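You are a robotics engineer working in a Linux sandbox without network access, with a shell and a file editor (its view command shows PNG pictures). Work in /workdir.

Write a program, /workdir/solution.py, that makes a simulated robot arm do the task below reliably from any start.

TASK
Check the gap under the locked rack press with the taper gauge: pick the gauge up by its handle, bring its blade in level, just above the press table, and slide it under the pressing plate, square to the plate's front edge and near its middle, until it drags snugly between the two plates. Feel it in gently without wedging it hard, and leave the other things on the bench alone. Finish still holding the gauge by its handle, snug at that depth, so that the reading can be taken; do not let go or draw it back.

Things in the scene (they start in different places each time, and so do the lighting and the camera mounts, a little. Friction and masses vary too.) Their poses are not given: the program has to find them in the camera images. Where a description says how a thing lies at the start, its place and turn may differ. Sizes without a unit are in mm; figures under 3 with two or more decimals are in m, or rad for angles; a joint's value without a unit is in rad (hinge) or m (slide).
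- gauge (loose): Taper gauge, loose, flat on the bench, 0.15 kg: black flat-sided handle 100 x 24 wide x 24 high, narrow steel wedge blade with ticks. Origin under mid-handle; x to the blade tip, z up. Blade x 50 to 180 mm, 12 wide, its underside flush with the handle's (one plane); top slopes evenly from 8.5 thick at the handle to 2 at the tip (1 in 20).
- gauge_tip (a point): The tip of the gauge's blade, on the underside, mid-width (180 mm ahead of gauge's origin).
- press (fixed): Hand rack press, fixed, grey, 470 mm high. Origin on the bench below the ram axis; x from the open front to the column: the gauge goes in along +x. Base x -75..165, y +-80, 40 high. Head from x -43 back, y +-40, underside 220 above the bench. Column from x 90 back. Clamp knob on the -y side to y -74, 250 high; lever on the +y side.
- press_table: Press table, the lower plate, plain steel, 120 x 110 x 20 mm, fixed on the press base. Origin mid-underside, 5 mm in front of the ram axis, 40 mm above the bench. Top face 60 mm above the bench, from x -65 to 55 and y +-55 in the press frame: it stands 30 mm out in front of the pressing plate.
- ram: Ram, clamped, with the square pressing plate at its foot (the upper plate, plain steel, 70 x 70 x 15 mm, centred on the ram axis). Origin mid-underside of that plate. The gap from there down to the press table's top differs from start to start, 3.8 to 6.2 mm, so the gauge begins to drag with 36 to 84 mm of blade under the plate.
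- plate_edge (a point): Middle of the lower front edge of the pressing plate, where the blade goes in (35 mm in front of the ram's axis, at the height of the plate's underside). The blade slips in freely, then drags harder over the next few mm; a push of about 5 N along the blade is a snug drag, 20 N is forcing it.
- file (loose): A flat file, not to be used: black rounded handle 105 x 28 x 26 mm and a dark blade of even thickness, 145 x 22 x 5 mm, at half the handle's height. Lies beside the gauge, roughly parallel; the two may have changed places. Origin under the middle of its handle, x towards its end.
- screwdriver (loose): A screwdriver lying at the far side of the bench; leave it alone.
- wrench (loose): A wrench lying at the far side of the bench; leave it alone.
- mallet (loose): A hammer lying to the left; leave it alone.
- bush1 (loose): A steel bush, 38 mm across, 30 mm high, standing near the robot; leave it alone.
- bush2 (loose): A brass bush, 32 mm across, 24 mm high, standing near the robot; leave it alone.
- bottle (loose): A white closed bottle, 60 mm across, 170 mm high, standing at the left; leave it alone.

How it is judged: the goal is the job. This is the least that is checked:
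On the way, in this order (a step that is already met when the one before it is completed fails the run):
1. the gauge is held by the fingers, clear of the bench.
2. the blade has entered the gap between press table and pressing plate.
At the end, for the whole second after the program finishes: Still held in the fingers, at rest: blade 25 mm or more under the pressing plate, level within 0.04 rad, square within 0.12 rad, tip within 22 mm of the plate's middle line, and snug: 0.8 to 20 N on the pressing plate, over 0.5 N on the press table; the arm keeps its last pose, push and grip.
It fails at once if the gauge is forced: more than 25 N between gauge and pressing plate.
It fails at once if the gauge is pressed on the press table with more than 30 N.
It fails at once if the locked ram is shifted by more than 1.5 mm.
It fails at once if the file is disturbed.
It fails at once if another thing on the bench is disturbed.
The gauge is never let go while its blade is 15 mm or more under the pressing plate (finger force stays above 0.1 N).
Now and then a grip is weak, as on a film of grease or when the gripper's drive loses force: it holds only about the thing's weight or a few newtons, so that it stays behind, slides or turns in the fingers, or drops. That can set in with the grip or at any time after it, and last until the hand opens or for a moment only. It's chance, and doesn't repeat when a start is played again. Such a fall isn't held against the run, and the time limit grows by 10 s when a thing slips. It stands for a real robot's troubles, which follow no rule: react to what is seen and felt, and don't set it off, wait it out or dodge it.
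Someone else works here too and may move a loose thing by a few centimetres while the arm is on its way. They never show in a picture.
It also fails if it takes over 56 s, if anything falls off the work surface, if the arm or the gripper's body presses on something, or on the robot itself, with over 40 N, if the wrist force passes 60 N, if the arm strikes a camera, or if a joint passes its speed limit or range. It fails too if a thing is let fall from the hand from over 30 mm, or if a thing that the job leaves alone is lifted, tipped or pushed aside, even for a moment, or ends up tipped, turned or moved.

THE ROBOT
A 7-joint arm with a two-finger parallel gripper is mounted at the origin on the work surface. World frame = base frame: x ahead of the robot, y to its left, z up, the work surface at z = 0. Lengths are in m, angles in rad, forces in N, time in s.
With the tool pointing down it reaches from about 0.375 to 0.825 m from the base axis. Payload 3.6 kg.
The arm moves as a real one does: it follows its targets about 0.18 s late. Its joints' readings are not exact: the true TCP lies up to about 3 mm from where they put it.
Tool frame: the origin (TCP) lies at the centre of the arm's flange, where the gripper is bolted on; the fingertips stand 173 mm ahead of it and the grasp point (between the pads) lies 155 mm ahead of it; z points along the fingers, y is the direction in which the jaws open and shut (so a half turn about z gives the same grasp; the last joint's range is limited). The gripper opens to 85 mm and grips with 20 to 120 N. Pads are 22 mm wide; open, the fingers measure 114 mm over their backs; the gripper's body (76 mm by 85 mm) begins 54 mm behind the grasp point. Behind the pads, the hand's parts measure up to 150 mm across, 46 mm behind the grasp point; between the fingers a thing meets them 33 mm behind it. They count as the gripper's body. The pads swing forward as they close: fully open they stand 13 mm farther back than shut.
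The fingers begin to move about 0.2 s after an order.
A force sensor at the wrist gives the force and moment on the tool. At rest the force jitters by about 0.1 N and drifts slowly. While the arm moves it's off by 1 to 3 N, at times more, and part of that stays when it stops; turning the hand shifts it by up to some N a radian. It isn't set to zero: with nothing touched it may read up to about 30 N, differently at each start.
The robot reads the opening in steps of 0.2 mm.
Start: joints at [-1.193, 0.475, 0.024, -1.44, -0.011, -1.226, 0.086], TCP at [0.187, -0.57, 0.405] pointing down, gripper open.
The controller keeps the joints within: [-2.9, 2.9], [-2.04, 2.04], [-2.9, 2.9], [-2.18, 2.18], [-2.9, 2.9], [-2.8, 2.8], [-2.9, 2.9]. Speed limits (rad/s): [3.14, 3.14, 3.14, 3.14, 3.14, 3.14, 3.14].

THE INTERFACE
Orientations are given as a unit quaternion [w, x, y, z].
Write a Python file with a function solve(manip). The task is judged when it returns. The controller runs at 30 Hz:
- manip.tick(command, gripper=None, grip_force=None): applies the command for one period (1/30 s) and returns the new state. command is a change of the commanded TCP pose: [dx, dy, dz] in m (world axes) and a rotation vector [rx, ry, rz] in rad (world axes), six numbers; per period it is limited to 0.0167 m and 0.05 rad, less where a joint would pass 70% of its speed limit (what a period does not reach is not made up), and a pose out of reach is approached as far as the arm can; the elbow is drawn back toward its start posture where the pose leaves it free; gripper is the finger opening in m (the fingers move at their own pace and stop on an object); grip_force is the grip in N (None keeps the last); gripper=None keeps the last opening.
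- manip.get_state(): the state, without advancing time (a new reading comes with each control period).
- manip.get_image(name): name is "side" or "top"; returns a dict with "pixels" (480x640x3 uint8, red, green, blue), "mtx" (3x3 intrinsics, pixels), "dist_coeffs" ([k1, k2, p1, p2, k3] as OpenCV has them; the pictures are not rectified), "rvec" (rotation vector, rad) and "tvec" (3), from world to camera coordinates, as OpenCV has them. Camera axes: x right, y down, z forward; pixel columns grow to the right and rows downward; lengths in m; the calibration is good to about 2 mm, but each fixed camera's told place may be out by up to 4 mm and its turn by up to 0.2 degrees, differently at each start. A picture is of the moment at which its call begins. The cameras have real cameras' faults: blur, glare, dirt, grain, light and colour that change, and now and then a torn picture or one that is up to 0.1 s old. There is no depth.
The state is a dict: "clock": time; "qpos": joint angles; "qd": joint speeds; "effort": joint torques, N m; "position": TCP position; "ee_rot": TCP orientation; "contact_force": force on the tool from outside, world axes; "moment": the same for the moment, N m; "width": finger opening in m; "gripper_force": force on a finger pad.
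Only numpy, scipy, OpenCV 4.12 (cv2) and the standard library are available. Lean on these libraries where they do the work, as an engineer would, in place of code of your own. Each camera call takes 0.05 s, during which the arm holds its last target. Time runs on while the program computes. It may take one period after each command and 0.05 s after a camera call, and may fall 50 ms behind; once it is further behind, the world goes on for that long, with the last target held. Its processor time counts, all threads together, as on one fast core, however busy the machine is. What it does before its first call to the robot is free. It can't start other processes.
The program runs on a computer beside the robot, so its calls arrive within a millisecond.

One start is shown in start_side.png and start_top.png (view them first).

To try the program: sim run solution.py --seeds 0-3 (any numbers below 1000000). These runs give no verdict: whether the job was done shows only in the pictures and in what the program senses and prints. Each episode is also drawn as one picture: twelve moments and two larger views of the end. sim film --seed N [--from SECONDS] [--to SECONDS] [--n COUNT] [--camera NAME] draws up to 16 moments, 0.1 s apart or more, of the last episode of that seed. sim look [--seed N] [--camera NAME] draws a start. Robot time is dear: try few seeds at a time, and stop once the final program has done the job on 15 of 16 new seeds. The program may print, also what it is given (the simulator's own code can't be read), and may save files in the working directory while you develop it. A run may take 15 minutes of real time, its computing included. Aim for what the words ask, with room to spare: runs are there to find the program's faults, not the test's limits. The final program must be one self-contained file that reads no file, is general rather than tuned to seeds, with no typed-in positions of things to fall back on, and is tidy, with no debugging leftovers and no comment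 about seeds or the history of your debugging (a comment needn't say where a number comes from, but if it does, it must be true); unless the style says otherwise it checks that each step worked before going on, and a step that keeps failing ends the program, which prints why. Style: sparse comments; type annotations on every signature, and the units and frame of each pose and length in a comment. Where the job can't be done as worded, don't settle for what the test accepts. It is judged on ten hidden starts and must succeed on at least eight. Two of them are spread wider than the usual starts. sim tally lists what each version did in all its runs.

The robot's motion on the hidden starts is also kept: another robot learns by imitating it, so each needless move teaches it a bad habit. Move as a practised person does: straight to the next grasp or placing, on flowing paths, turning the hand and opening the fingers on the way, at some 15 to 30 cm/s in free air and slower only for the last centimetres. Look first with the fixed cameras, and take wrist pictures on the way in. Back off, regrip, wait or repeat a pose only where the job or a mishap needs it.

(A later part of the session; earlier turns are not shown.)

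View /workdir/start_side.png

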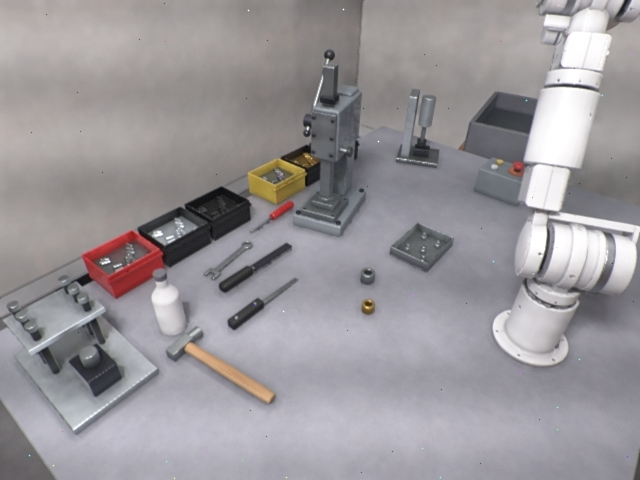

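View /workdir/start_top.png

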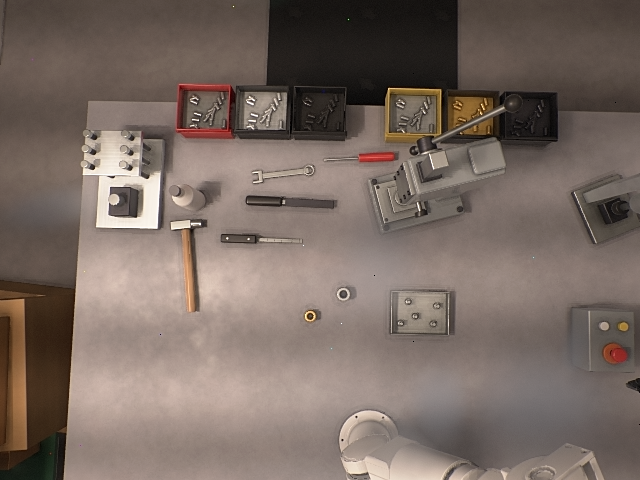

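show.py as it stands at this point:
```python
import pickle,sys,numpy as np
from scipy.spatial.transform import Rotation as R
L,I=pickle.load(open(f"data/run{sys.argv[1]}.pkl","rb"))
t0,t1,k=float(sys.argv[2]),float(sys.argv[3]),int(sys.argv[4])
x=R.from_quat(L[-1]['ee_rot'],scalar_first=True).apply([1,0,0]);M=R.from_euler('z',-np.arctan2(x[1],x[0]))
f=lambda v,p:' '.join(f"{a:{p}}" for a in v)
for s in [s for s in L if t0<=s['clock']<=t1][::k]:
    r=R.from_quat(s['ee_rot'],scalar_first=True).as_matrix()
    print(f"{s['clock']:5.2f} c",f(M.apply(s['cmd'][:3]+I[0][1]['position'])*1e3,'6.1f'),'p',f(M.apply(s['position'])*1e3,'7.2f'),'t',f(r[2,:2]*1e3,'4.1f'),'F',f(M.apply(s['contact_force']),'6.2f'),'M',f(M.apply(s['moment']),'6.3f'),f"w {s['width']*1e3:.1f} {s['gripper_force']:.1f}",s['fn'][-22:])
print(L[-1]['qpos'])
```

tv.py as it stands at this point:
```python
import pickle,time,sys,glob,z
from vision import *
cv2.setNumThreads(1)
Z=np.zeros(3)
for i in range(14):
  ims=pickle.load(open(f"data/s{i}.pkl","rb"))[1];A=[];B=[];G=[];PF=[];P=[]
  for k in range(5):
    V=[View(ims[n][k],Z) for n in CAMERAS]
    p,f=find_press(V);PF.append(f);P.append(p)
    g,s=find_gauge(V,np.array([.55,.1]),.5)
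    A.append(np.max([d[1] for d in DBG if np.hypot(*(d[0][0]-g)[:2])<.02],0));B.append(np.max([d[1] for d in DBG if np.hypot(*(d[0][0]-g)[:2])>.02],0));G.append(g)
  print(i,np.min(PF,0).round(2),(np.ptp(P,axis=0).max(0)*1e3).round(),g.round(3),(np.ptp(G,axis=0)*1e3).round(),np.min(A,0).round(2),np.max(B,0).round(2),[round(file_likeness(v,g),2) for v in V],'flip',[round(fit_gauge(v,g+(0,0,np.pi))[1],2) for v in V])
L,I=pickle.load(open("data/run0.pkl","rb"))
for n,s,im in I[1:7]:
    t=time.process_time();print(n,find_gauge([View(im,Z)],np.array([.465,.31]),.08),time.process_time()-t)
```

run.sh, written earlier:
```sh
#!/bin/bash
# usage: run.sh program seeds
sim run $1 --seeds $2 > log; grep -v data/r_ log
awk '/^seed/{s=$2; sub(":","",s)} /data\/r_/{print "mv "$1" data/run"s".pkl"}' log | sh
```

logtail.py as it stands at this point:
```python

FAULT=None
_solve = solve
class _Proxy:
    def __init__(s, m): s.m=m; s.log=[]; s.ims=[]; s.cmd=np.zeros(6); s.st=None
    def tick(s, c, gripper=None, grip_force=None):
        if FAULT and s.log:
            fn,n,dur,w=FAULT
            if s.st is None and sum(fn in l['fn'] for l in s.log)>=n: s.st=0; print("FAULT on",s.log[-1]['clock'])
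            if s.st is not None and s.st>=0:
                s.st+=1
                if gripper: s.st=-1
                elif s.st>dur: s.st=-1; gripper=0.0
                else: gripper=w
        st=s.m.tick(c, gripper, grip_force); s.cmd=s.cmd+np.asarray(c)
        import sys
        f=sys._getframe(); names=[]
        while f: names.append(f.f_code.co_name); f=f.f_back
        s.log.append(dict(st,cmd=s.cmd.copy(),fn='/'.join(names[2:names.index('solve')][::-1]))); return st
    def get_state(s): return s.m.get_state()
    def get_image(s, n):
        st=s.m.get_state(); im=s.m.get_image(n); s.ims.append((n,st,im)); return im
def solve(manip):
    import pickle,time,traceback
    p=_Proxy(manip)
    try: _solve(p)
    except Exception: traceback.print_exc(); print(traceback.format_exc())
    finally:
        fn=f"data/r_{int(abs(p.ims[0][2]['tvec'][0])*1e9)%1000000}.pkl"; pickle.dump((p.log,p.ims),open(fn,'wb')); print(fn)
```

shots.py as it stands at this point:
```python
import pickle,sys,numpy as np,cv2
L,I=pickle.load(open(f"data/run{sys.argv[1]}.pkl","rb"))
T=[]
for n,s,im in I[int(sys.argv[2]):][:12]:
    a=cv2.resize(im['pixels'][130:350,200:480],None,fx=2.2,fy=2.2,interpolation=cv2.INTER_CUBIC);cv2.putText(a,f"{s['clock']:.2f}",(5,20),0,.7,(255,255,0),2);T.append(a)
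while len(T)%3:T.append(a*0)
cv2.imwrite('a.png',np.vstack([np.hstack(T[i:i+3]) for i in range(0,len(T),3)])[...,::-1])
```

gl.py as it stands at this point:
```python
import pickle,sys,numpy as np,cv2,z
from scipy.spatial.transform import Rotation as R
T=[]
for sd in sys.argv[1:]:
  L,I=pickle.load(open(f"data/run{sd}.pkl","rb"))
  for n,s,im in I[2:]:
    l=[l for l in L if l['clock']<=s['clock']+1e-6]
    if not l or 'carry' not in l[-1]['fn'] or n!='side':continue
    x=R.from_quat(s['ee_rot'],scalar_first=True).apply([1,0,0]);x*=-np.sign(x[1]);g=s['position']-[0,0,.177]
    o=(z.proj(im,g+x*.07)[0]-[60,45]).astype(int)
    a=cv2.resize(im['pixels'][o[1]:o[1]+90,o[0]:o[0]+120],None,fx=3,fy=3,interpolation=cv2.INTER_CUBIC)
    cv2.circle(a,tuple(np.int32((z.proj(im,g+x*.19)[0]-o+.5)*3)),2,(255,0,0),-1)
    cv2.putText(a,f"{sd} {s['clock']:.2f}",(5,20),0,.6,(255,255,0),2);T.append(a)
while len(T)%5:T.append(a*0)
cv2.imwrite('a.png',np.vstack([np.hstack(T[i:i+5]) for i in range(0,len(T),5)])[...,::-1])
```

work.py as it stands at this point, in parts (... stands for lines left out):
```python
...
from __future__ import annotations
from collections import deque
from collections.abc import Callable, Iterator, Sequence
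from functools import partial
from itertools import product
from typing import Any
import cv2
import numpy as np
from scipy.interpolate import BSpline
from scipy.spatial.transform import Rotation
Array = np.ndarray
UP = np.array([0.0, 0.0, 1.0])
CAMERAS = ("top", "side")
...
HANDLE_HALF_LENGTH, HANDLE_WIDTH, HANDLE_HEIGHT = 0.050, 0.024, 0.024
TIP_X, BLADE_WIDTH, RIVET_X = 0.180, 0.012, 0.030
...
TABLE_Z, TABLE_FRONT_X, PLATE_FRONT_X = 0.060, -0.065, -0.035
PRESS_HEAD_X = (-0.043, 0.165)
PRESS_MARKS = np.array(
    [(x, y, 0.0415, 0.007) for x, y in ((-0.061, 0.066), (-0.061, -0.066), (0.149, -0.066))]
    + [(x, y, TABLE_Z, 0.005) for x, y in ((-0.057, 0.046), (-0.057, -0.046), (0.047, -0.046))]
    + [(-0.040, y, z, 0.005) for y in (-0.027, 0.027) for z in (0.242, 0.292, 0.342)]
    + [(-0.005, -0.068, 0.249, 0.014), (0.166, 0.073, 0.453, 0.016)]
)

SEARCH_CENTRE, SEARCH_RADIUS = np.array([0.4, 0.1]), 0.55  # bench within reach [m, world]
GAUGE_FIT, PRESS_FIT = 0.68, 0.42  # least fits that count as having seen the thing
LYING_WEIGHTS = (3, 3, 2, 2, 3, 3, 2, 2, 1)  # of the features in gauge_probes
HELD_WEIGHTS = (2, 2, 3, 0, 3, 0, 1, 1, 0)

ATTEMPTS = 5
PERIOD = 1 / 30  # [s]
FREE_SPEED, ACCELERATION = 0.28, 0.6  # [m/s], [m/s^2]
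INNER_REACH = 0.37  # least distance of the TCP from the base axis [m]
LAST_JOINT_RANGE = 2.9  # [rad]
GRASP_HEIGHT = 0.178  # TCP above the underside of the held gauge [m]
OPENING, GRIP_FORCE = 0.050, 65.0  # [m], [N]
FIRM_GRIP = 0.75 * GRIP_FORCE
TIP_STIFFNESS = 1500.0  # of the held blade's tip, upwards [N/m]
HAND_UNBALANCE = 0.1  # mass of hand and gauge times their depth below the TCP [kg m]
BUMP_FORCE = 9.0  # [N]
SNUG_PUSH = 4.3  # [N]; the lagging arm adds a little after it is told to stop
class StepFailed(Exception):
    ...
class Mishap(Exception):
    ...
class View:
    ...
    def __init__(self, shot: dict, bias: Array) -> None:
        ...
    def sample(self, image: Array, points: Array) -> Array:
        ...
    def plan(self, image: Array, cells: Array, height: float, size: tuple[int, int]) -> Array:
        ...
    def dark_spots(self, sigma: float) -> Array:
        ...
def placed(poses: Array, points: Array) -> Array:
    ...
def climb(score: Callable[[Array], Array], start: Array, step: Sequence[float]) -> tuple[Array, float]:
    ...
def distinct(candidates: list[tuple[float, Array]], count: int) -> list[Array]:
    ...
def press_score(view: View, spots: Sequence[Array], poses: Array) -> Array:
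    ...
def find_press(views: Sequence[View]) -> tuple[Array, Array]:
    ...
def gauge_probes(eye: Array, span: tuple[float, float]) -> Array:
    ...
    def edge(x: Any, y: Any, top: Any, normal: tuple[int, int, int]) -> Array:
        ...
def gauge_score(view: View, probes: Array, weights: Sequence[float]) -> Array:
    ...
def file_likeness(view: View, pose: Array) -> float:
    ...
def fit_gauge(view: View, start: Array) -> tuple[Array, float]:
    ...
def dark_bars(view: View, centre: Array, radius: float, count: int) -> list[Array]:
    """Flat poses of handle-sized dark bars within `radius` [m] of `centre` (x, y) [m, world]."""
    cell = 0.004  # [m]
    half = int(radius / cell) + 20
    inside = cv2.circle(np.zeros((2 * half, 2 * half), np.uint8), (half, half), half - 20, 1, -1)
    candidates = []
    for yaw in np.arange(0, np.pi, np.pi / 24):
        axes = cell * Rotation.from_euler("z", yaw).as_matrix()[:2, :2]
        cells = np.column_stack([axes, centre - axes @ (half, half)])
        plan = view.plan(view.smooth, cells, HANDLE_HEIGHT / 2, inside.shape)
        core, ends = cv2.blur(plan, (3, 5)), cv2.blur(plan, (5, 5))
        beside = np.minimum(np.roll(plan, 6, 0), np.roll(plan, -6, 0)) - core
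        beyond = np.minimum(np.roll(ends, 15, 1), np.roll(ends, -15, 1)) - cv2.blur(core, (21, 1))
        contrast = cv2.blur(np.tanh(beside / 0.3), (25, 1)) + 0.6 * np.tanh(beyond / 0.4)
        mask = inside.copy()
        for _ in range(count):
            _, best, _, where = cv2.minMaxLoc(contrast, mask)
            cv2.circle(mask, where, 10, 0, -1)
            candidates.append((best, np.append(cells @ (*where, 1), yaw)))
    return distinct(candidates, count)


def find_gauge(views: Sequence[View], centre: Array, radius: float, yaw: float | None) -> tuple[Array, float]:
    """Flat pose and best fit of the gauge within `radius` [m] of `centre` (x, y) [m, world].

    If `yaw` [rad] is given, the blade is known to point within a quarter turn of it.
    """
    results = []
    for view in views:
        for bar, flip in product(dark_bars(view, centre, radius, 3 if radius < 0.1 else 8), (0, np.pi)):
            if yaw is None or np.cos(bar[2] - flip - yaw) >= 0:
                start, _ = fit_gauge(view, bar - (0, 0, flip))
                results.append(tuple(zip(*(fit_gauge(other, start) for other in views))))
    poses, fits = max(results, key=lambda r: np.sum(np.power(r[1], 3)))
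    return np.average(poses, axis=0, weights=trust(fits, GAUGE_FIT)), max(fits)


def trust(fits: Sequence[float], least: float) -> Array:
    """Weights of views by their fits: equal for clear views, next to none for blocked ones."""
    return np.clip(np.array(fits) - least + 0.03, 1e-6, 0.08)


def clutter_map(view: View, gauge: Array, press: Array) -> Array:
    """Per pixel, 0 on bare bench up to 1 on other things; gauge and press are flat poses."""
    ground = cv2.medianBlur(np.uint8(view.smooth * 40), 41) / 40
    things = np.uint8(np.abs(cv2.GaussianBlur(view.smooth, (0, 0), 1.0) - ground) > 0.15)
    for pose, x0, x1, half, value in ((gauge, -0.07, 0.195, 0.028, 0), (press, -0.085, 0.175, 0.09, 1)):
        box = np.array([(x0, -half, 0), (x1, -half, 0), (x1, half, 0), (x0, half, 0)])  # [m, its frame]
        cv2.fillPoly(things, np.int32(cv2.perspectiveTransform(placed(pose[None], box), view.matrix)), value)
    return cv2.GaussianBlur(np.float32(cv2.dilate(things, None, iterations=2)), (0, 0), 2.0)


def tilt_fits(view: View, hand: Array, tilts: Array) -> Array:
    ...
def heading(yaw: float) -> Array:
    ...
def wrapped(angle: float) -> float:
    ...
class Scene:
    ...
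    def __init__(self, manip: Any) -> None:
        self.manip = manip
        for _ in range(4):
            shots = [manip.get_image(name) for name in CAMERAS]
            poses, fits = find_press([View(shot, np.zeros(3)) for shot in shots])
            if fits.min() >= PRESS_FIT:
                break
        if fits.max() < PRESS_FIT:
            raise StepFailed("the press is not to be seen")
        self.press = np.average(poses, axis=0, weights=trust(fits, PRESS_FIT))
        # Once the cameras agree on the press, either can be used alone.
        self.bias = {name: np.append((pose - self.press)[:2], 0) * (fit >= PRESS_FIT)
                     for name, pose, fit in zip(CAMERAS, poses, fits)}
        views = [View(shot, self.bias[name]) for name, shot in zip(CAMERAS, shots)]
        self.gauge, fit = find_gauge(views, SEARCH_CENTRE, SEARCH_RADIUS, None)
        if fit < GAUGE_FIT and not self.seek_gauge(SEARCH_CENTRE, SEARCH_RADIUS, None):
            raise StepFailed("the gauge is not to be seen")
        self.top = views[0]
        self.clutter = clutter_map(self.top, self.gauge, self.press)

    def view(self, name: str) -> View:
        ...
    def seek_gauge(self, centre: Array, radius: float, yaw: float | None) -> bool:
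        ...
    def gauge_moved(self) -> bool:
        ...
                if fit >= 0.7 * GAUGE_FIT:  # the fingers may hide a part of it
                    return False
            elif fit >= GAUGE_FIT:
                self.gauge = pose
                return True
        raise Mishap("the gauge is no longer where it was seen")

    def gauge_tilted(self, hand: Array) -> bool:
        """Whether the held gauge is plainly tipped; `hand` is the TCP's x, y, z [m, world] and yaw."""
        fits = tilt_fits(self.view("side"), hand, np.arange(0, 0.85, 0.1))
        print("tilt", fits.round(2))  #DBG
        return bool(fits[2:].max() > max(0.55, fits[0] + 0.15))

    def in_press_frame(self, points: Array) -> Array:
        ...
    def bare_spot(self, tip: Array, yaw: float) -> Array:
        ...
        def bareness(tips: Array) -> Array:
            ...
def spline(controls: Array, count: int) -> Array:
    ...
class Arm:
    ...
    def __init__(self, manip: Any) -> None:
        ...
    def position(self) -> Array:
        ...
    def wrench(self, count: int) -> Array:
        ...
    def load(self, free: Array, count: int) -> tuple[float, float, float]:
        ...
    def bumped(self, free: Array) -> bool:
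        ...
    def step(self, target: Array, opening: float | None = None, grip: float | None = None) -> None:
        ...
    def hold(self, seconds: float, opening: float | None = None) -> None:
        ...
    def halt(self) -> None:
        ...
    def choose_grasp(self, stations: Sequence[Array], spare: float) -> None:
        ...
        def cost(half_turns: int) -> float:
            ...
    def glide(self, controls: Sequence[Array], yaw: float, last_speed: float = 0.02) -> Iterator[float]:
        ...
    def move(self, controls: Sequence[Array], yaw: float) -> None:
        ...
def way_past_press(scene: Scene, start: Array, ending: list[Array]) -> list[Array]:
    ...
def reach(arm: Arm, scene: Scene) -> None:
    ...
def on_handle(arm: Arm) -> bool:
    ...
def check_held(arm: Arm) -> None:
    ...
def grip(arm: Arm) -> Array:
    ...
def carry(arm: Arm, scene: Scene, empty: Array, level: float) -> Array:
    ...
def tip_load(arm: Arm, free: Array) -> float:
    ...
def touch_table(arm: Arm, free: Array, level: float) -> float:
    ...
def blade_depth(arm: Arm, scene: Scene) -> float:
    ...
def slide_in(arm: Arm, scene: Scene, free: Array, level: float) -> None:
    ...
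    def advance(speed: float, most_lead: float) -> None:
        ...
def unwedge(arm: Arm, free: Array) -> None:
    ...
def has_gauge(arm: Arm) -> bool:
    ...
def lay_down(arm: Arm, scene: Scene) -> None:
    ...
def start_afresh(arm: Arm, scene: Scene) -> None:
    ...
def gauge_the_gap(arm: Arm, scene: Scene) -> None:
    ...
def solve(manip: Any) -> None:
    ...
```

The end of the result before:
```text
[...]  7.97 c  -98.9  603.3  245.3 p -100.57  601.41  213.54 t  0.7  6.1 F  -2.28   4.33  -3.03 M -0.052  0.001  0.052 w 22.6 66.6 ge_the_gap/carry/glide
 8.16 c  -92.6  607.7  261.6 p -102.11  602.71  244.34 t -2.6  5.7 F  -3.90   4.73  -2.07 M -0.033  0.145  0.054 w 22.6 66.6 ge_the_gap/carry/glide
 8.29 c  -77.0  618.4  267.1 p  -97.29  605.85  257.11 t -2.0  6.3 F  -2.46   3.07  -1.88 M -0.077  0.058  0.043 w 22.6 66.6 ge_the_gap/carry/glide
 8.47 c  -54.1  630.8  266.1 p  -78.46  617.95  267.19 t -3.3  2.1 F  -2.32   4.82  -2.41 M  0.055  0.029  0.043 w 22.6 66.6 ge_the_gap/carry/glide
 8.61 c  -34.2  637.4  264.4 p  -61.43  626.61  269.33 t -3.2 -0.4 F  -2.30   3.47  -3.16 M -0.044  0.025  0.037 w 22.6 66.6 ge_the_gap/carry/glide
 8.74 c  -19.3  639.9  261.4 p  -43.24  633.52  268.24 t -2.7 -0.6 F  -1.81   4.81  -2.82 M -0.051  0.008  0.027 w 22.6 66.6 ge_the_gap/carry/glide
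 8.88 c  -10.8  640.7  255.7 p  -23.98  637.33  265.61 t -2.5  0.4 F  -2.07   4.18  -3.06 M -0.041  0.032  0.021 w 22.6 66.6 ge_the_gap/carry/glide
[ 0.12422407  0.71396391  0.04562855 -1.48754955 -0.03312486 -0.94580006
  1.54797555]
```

```bash
cd /workdir; python3 - <<'E'
t=open('logtail.py').read()
t=t.replace("        import sys\n","        if HIDE and s.st is not None and 0.02<st['width']<0.0245: st=dict(st,gripper_force=66.5)\n        import sys\n").replace("FAULT=None","FAULT=None;HIDE=False")
open('logtail.py','w').write(t)
E
t(){ cat work.py logtail.py > dev.py; echo "FAULT=$2" >> dev.py; ./run.sh dev.py $1; }
t 16 "('carry',1,9999,0.02394);HIDE=True"; t 17 "('slide_in',40,9999,0.02396);HIDE=True"; python3 show.py 17 9 18 6 | cut -c1-150
```

View /workdir/pics/film_33_15.png

```text
seed 16: ran (24.62 s, 1.43 s of it while the program computed)
  peaks (forces smoothed over 0.04 s; joint_speed as a share of its limit): {'wrist_N': 2.85, 'joint_speed': 0.3}; upsets: ['gauge was moved 20 mm at 3.7 s']
  printed:
    room 0.203 0.371
    glance side [ 16.   0. -36.] 0.68
    glance top [   35.   -12. -1169.] 0.48
    glance side [ 16.   0. -40.] 0.66
    Mishap at 4.2 s: the gauge is no longer where it was seen.
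    seek [ 0.421  0.194 -1.429] 0.42
    seek [ 0.422  0.186 -1.431] 0.42
    seek [ 0.528  0.36  -1.637] 0.8
    glance side [ -5.   5. -28.] 0.68
    glance top [ -52.  -18. 1232.] 0.43
    glance side [ -5.   5. -28.] 0.67
    Mishap at 8.8 s: the gauge is no longer where it was seen.
    seek [ 0.356  0.161 -1.63 ] 0.57
    seek [ 0.357  0.16  -1.613] 0.59
    seek [ 0.528  0.36  -1.637] 0.78
    glance side [ -5.   5. -28.] 0.68
    glance top [   10.   -31. -1231.] 0.44
    glance side [ -5.   5. -28.] 0.68
    Mishap at 13.5 s: the gauge is no longer where it was seen.
    seek [ 0.356  0.161 -1.65 ] 0.58
    seek [ 0.356  0.161 -1.604] 0.59
    seek [ 0.528  0.36  -1.637] 0.79
    glance side [ -5.   5. -32.] 0.68
    glance top [ -52.  -18. 1252.] 0.42
    glance side [ -5.   5. -34.] 0.67
    Mishap at 18.2 s: the gauge is no longer where it was seen.
    seek [ 0.357  0.161 -1.594] 0.58
    seek [ 0.354  0.16  -1.606] 0.58
    seek [ 0.528  0.36  -1.637] 0.8
    glance side [ -5.   5. -28.] 0.68
    glance top [ -62.  -18. 1242.] 0.4
    glance side [ -5.   5. -28.] 0.67
    Mishap at 22.9 s: the gauge is no longer where it was seen.
    Giving up: 5 attempts went wrong.
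seed 16 drawn, picture: /workdir/pics/film_34_16.png
1 run
seed 17: ran (12.85 s, 0.28 s of it while the program computed)
  peaks (forces smoothed over 0.04 s; joint_speed as a share of its limit): {'wrist_N': 7.23, 'joint_speed': 0.31}
  printed:
    room 0.184 0.374
    glance side [-1.  2. 12.] 0.94
    glance side [-1.  2. 12.] 0.92
      t 5.88 due True hang 0.033 tilt [0.83 0.78 0.64 0.59 0.49 0.31 0.25 0.23 0.23]
      t 6.23 due True hang 0.032 tilt [0.82 0.78 0.62 0.53 0.47 0.32 0.24 0.27 0.27]
    touch -0.31
    FAULT on 9.35
    Snug at about 47 mm, pushing 6.3 N.
    lift -0.79
seed 17 drawn, picture: /workdir/pics/film_35_17.png
1 run
 9.02 c -139.2  569.0  238.1 p -142.86  568.14  237.62 t -1.1  5.7 F  -2.09   6.91  -2.94 M -0.171 -0.095 -0.127 w 22.6 65.4 e_gap/slide_in/advance
 9.22 c -134.7  569.0  238.1 p -138.32  568.04  238.14 t -1.2  5.2 F  -2.36   6.57  -3.69 M -0.165 -0.085 -0.147 w 22.6 65.3 e_gap/slide_in/advance
 9.42 c -127.9  569.0  238.2 p -133.46  568.00  238.38 t -1.3  4.9 F  -1.76   6.49  -3.66 M -0.175 -0.055 -0.131 w 22.6 66.5 e_gap/slide_in/advance
 9.62 c -119.9  569.0  238.1 p -126.53  568.01  238.47 t -1.3  4.8 F  -1.41   6.36  -3.97 M -0.175 -0.067 -0.134 w 24.0 66.5 e_gap/slide_in/advance
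 9.82 c -112.8  569.0  238.1 p -118.72  568.03  238.52 t -1.3  4.6 F  -1.24   6.89  -4.08 M -0.195 -0.050 -0.123 w 24.0 66.5 e_gap/slide_in/advance
10.02 c -108.9  569.0  238.1 p -111.98  568.13  238.52 t -1.4  4.6 F  -1.13   6.41  -3.44 M -0.192 -0.036 -0.131 w 24.0 66.5 e_gap/slide_in/advance
10.22 c -105.3  569.0  238.1 p -107.10  568.27  238.52 t -1.4  4.6 F  -1.77   6.80  -3.40 M -0.178 -0.071 -0.137 w 24.0 66.5 e_gap/slide_in/advance
10.42 c -101.7  569.0  238.1 p -103.93  568.17  238.51 t -1.4  4.6 F  -1.40   6.74  -3.44 M -0.190 -0.043 -0.121 w 24.0 66.5 e_gap/slide_in/advance
10.62 c  -98.1  569.0  238.1 p -100.99  568.06  238.52 t -1.4  4.6 F  -1.31   6.89  -3.65 M -0.181 -0.040 -0.127 w 24.0 66.5 e_gap/slide_in/advance
10.82 c  -94.5  569.0  238.1 p  -97.79  568.01  238.49 t -1.7  4.5 F  -2.46   6.82  -3.93 M -0.153  0.115 -0.080 w 24.0 66.5 e_gap/slide_in/advance
11.02 c  -91.7  569.0  238.1 p  -96.53  567.70  238.45 t -2.4  4.5 F  -4.48   7.12  -3.96 M -0.178  0.415 -0.116 w 24.0 66.5 e_gap/slide_in/advance
11.22 c  -94.7  569.0  238.1 p  -95.30  567.79  238.46 t -3.1  4.2 F  -7.40   7.45  -4.13 M -0.084  0.906 -0.060 w 24.0 66.5 _the_gap/slide_in/hold
11.42 c  -94.7  569.0  238.1 p  -94.96  567.73  238.49 t -3.5  4.2 F  -7.72   7.83  -4.50 M -0.017  1.093  0.004 w 24.0 66.5 _the_gap/slide_in/hold
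[ 0.15770211  0.61167932  0.0044697  -1.69530115  0.00250181 -0.83783699
  1.81422545]
```

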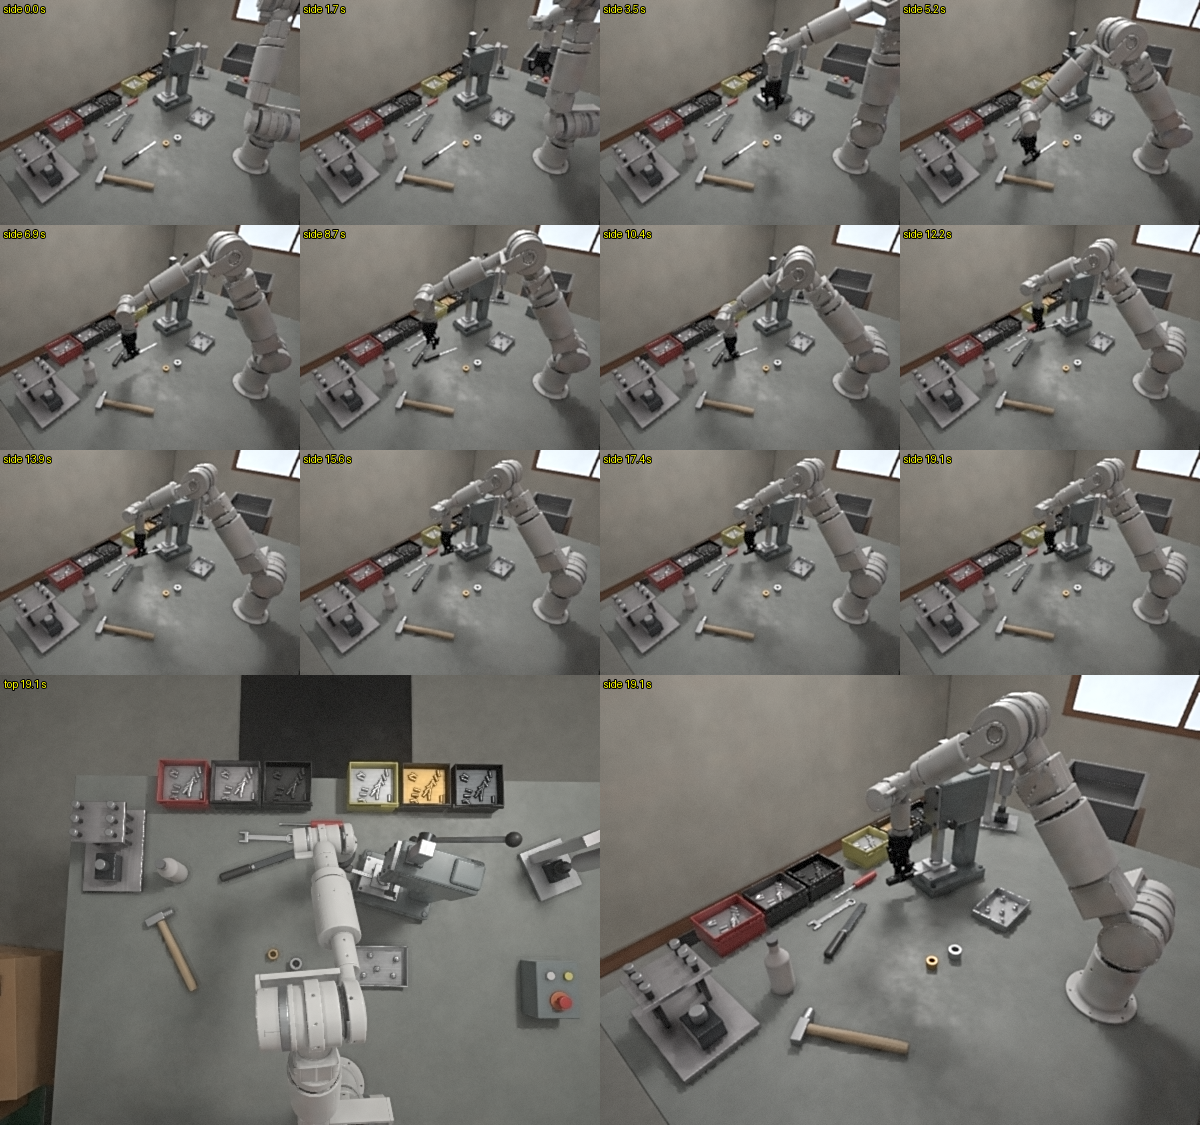

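```bash
cd /workdir; cp data/run16.pkl data/run16a.pkl; python3 - <<'E'
import pickle
from work import *
L,I=pickle.load(open("data/run16.pkl","rb"))
class M:
    def get_image(s,n): return I[n=='side'][2]
sc=Scene(M());print(sc.gauge,sc.bias,sc.press,[fit_gauge(sc.view(n),sc.gauge) for n in CAMERAS])
T=[]
for n,s,im in I[:4]+I[5:7]:
    a=cv2.resize(im['pixels'][190:370,160:400],None,fx=2.5,fy=2.5,interpolation=cv2.INTER_CUBIC);cv2.putText(a,f"{s['clock']:.2f}",(5,20),0,.7,(255,255,0),2);T.append(a)
cv2.imwrite('a.png',np.vstack([np.hstack(T[i:i+3]) for i in range(0,len(T),3)])[...,::-1])
T=[]
for sd in (2,6,7,8,9,11,12,15,16):
    L,I=pickle.load(open(f"data/run{sd}.pkl","rb"));sc=Scene(M())
    a=np.repeat(np.exp(sc.top.image)[...,None],3,2)-15;a[...,0]+=sc.clutter*110
    tip=np.r_[sc.press[:2],0]-.11*heading(sc.press[2]);sp=sc.bare_spot(tip,sc.press[2]);a=np.uint8(a.clip(0,255))
    p=cv2.perspectiveTransform(placed(sp[None],np.array([[-.05,0,0],[.18,0,0],[0,.04,0],[0,-.04,0]])),sc.top.matrix)[0].astype(int)
    cv2.line(a,p[0],p[1],(0,255,0),2);cv2.line(a,p[2],p[3],(0,255,0),2)
    T.append(cv2.resize(a[130:350,150:500],None,fx=1.6,fy=1.6))
cv2.imwrite('b.png',np.vstack([np.hstack(T[i:i+3]) for i in range(0,len(T),3)])[...,::-1])
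E
```

View /workdir/a.png

View /workdir/b.png

```text
[ 0.50686148  0.36439117 -1.63072566] {'top': array([-0.0057 ,  0.00255,  0.     ]), 'side': array([ 0.0057 , -0.00255,  0.     ])} [ 0.5838     -0.06755    -1.67259265] [(array([ 0.50986148,  0.36229117, -1.61072566]), 0.7479183418410165), (array([ 0.50266148,  0.36799117, -1.66272566]), 0.7080501942407518)]
```

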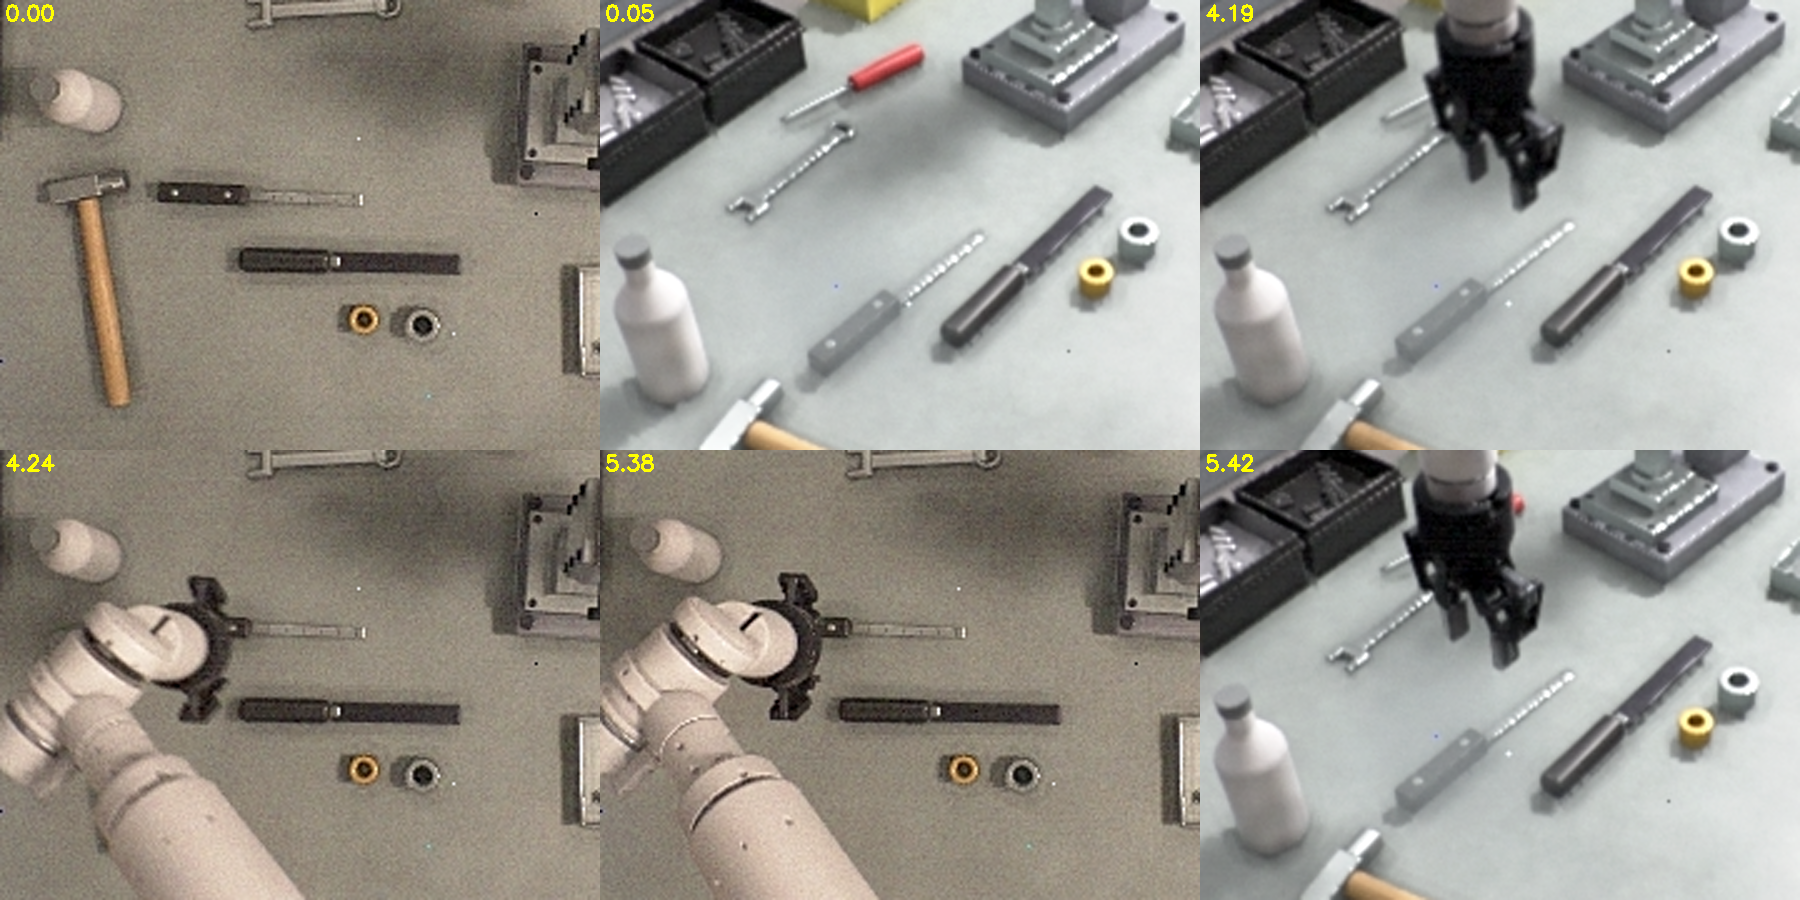

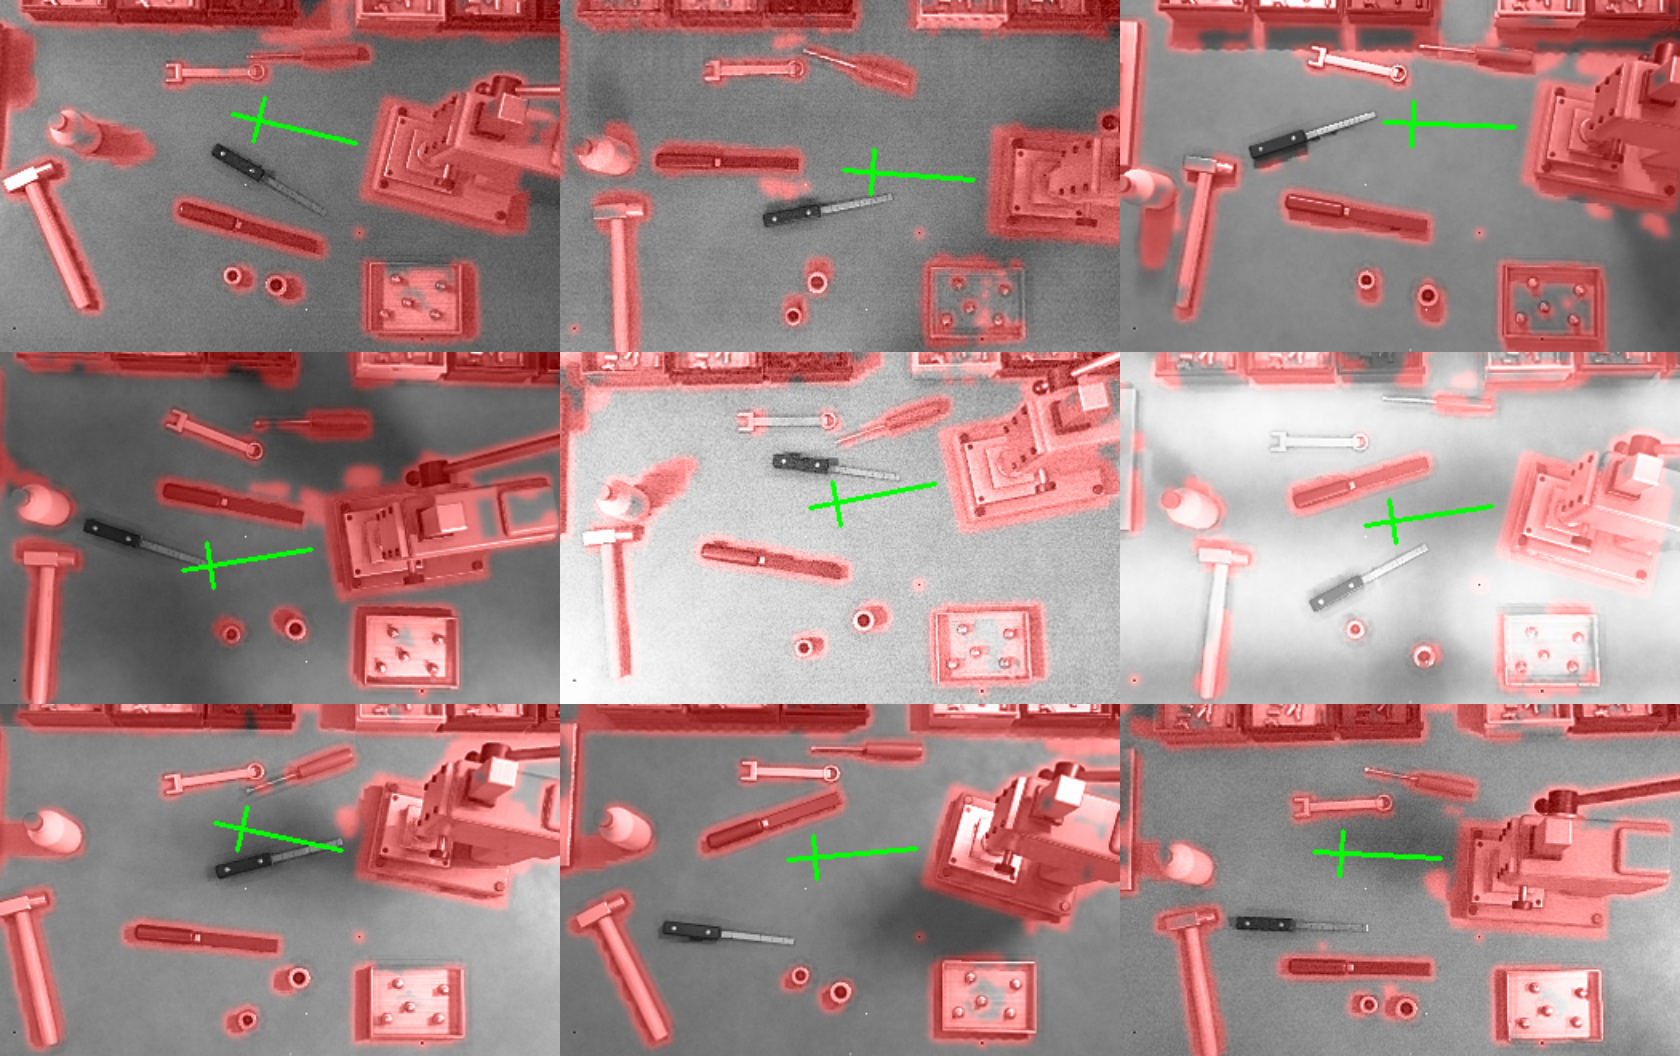

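```bash
cd /workdir; python3 - <<'E'
s=open('work.py').read()
def rep(a,b):
    global s
    assert s.count(a)==1,(a,s.count(a)); s=s.replace(a,b)
a=s.index("def find_gauge");b=s.index("def clutter_map")
s=s[:a]+'''def find_gauge(views: Sequence[View], centre: Array, radius: float, yaw: float | None) -> tuple[Array, Array]:
    """The gauge's flat pose and fit in each view, within `radius` [m] of `centre` (x, y) [m, world].

    If `yaw` [rad] is given, the blade is known to point within a quarter turn of it.
    """
    starts = [fit_gauge(view, bar - (0, 0, flip))
              for view in views for bar in dark_bars(view, centre, radius, 8 if radius < 0.1 else 20)
              for flip in (0, np.pi) if yaw is None or np.cos(bar[2] - flip - yaw) >= 0]
    starts.sort(key=lambda start: -start[1])
    results = [tuple(zip(*(fit_gauge(view, start) for view in views))) for start, _ in starts[:5]]
    poses, fits = max(results, key=lambda r: np.sum(np.power(r[1], 4)))
    return np.array(poses), np.array(fits)


def merged(poses: Array, fits: Array, least: float) -> Array:
    """One flat pose from each view's: clear views count equally, those under `least` hardly at all."""
    return np.average(poses, axis=0, weights=np.clip(fits - least + 0.03, 1e-6, 0.08))


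'''+s[b:]
rep("np.tanh(beside / 0.3), (25, 1)) + 0.6 * np.tanh(beyond / 0.4)","np.tanh(beside / 0.15), (25, 1)) + np.tanh(beyond / 0.25)")
rep('''    things = np.uint8(np.abs(cv2.GaussianBlur(view.smooth, (0, 0), 1.0) - ground) > 0.15)
''','''    detail = cv2.blur(np.abs(view.smooth - cv2.blur(view.smooth, (7, 7))), (5, 5))
    things = np.uint8((np.abs(view.smooth - ground) > 0.3) | (detail > 0.008 + 2 * np.median(detail)))
''')
a=s.index("        self.press = np.average");b=s.index("    def gauge_tilted")
s=s[:a]+'''        self.press = merged(poses, fits, PRESS_FIT)
        self.bias = {name: np.zeros(3) for name in CAMERAS}
        self.align(poses - self.press, fits >= PRESS_FIT)
        self.gauge = np.zeros(3)
        if not self.seek_gauge(SEARCH_CENTRE, SEARCH_RADIUS, None):
            raise StepFailed("the gauge is not to be seen")
        self.top = View(shots[0], self.bias["top"])
        self.clutter = clutter_map(self.top, self.gauge, self.press)

    def view(self, name: str) -> View:
        return View(self.manip.get_image(name), self.bias[name])

    def align(self, errors: Array, seen: Array) -> None:
        """Take out each camera's flat-pose error, so that either can later be used alone."""
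        for name, error, sure in zip(CAMERAS, errors, seen):
            self.bias[name][:2] += error[:2] * sure

    def seek_gauge(self, centre: Array, radius: float, yaw: float | None) -> bool:
        """Look for the gauge within `radius` [m] of `centre` [m, world], about at `yaw` [rad]."""
        for _ in range(3):
            poses, fits = find_gauge([self.view(name) for name in CAMERAS], centre, radius, yaw)
            print("seek", poses[fits.argmax()].round(3), fits.round(2))  #DBG
            if fits.max() >= GAUGE_FIT:
                self.gauge = merged(poses, fits, GAUGE_FIT)
                self.align(poses - self.gauge, fits >= GLANCE_FIT)
                return True
        return False

    def gauge_moved(self) -> bool:
        """Glance at the gauge; if it lies somewhere else now, note where."""
        for name in ("side", "top", "side"):
            view = self.view(name)
            old, old_fit = fit_gauge(view, self.gauge)
            (new,), (new_fit,) = find_gauge([view], self.gauge[:2], 0.08, self.gauge[2])
            pose, fit = (new, new_fit) if new_fit > max(old_fit + 0.05, GLANCE_FIT) else (old, old_fit)
            print("glance", name, ((pose - self.gauge) * 1e3).round(), round(fit, 2))  #DBG
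            if np.hypot(*(pose - self.gauge)[:2]) < 0.005 and abs(wrapped(pose[2] - self.gauge[2])) < 0.1:
                if fit >= 0.75 * GLANCE_FIT:  # the fingers may hide a part of it
                    return False
            elif fit >= GLANCE_FIT:
                self.gauge = pose
                return True
        raise Mishap("the gauge is no longer where it was seen")

'''+s[b:]
rep("GAUGE_FIT, PRESS_FIT = 0.68, 0.42  # least fits that count as having seen the thing\n","GAUGE_FIT, PRESS_FIT = 0.64, 0.42  # least fits that count as having seen the thing\nGLANCE_FIT = 0.57  # the same for the gauge close to where it was\n")
open('work.py','w').write(s)
E
cat > tv.py <<'E'
import pickle,time,io,contextlib,glob
from work import *
cv2.setNumThreads(1)
T=[]
for sd in list(range(0,18)):
    L,I=pickle.load(open(f"data/run{sd}.pkl","rb"))
    class M:
        def get_image(s,n): return I[n=='side'][2]
    t=time.process_time();print(sd,end=' ');sc=Scene(M());t=time.process_time()-t;o=[]
    for n in CAMERAS:
        v=sc.view(n);B=np.array(dark_bars(v,SEARCH_CENTRE,SEARCH_RADIUS,20));d=np.hypot(*(B-sc.gauge)[:,:2].T)
        o.append((int(d.argmin()),int(d.min()*1e3),round(max(fit_gauge(v,b-(0,0,f))[1] for b in B[d>.04] for f in(0,np.pi)),2)))
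    g=[]
    for n,s,im in I[2:]:
        l=[l for l in L if l['clock']<=s['clock']+1e-6]
        if l and 'reach' in l[-1]['fn'] and s['clock']<6:
            t1=time.process_time();p,f=find_gauge([View(im,sc.bias[n])],sc.gauge[:2],.08,sc.gauge[2]);g.append((n,((p[0]-sc.gauge)*1e3).round().tolist(),float(f[0].round(2))));t1=time.process_time()-t1
    print('    ',f"{t:.2f}",o,g)
    if sd in (2,6,7,8,9,11,12,15,16):
        a=np.repeat(np.exp(sc.top.image)[...,None],3,2)-15;a[...,1:]*=(1-.4*sc.clutter[...,None])
        tip=np.r_[sc.press[:2],0]-.11*heading(sc.press[2]);sp=sc.bare_spot(tip,sc.press[2]);a=np.uint8(a.clip(0,255))
        p=cv2.perspectiveTransform(placed(sp[None],np.array([[-.05,0,0],[.18,0,0],[0,.04,0],[0,-.04,0]])),sc.top.matrix)[0].astype(int)
        cv2.line(a,p[0],p[1],(0,255,0),2);cv2.line(a,p[2],p[3],(0,255,0),2)
        T.append(cv2.resize(a[130:350,150:500],None,fx=1.3,fy=1.3))
print(t1)
cv2.imwrite('b.png',np.vstack([np.hstack(T[i:i+3]) for i in range(0,len(T),3)])[...,::-1])
L,I=pickle.load(open(f"data/run16.pkl","rb"));sc=Scene(M());print(find_gauge([View(I[k][2],sc.bias[I[k][0]]) for k in(5,6)],I[5][1]['position'][:2],.2,-1.63))
E
python3 tv.py
```

View /workdir/b.png

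```text
0 seek [ 0.466  0.31  -1.579] [0.87 0.9 ]
     0.33 [(0, 13, 0.43), (0, 1, 0.45)] []
1 seek [ 0.666  0.216 -1.508] [0.94 0.85]
     0.32 [(0, 7, 0.53), (8, 2, 0.43)] [('side', [-0.0, 0.0, -3.0], 0.84), ('side', [1.0, -1.0, 0.0], 0.83)]
2 seek [ 0.591  0.184 -2.086] [0.84 0.84]
     0.32 [(0, 8, 0.57), (0, 5, 0.42)] [('side', [17.0, -9.0, -1.0], 0.86), ('side', [17.0, -9.0, -9.0], 0.83), ('side', [16.0, -9.0, -1.0], 0.84)]
3 seek [ 0.508  0.321 -1.214] [0.89 0.91]
     0.31 [(0, 10, 0.51), (0, 6, 0.46)] [('side', [-12.0, 22.0, 0.0], 0.9), ('side', [-12.0, 22.0, -17.0], 0.87), ('side', [-19.0, 20.0, -243.0], 0.51)]
4 seek [ 0.561  0.229 -1.59 ] [0.93 0.92]
     0.31 [(1, 5, 0.56), (1, 3, 0.47)] [('side', [-0.0, -1.0, 15.0], 0.92), ('side', [0.0, -2.0, 3.0], 0.9)]
5 seek [ 0.572  0.207 -2.062] [0.86 0.95]
     0.33 [(0, 9, 0.53), (0, 5, 0.42)] [('side', [0.0, -0.0, 7.0], 0.94), ('side', [0.0, -0.0, -1.0], 0.94)]
6 seek [ 0.501  0.187 -1.374] [0.94 0.92]
     0.33 [(0, 5, 0.48), (0, 0, 0.45)] [('side', [0.0, 0.0, 0.0], 0.91), ('side', [0.0, 1.0, 2.0], 0.43)]
7 seek [ 0.613  0.349 -1.209] [0.94 0.88]
     0.32 [(0, 9, 0.5), (1, 11, 0.45)] [('side', [-0.0, -0.0, -22.0], 0.87), ('side', [-5.0, 2.0, -207.0], 0.47)]
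8 seek [ 0.545  0.389 -1.865] [0.88 0.86]
     0.35 [(1, 1, 0.57), (0, 4, 0.45)] [('side', [9.0, 14.0, -10.0], 0.83), ('side', [9.0, 14.0, -10.0], 0.84)]
9 seek [ 0.685  0.183 -1.725] [0.85 0.91]
     0.30 [(0, 4, 0.49), (0, 2, 0.43)] [('side', [-19.0, -10.0, 7.0], 0.9), ('side', [-19.0, -10.0, 7.0], 0.86)]
10 seek [ 0.464  0.309 -1.643] [0.87 0.92]
     0.32 [(0, 8, 0.45), (1, 2, 0.4)] [('side', [-0.0, -0.0, 4.0], 0.92), ('side', [-0.0, 1.0, -4.0], 0.89)]
11 seek [ 0.455  0.241 -1.098] [0.88 0.8 ]
     0.31 [(0, 2, 0.52), (1, 3, 0.4)] [('side', [-0.0, -0.0, -84.0], 0.72), ('side', [-37.0, 1.0, -1181.0], 0.39)]
12 seek [ 0.594  0.172 -1.312] [0.93 0.89]
     0.31 [(0, 2, 0.46), (2, 6, 0.41)] [('side', [1.0, -0.0, -1.0], 0.88), ('side', [1.0, -0.0, -1.0], 0.45)]
13 seek [ 0.492  0.344 -1.278] [0.9  0.82]
     0.31 [(0, 8, 0.45), (0, 6, 0.44)] [('side', [-17.0, -27.0, -9.0], 0.8), ('side', [-18.0, -27.0, -9.0], 0.4)]
14 seek [ 0.572  0.218 -1.861] [0.93 0.84]
     0.30 [(0, 7, 0.43), (0, 10, 0.45)] [('side', [-0.0, 0.0, 6.0], 0.84), ('side', [-0.0, 0.0, 6.0], 0.83)]
15 seek [ 0.458  0.392 -1.658] [0.93 0.87]
     0.33 [(0, 4, 0.51), (0, 12, 0.41)] [('side', [-18.0, 12.0, 36.0], 0.42), ('side', [-17.0, 12.0, 36.0], 0.41)]
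16 seek [ 0.51   0.362 -1.611] [0.75 0.71]
     0.33 [(1, 3, 0.56), (9, 118, 0.47)] [('side', [20.0, -3.0, -30.0], 0.68), ('top', [-42.0, -3.0, 1242.0], 0.45), ('side', [21.0, -3.0, -35.0], 0.66)]
17 seek [ 0.506  0.223 -1.669] [0.8  0.93]
     0.30 [(0, 9, 0.39), (0, 3, 0.46)] [('side', [0.0, -0.0, 17.0], 0.93), ('side', [0.0, -0.0, 16.0], 0.92)]
0.029110989999999504
seek [ 0.51   0.362 -1.611] [0.75 0.71]
(array([[ 0.52324943,  0.35989953, -1.63369602],
       [ 0.52594943,  0.36199953, -1.66169602]]), array([0.48670531, 0.66936534]))
```

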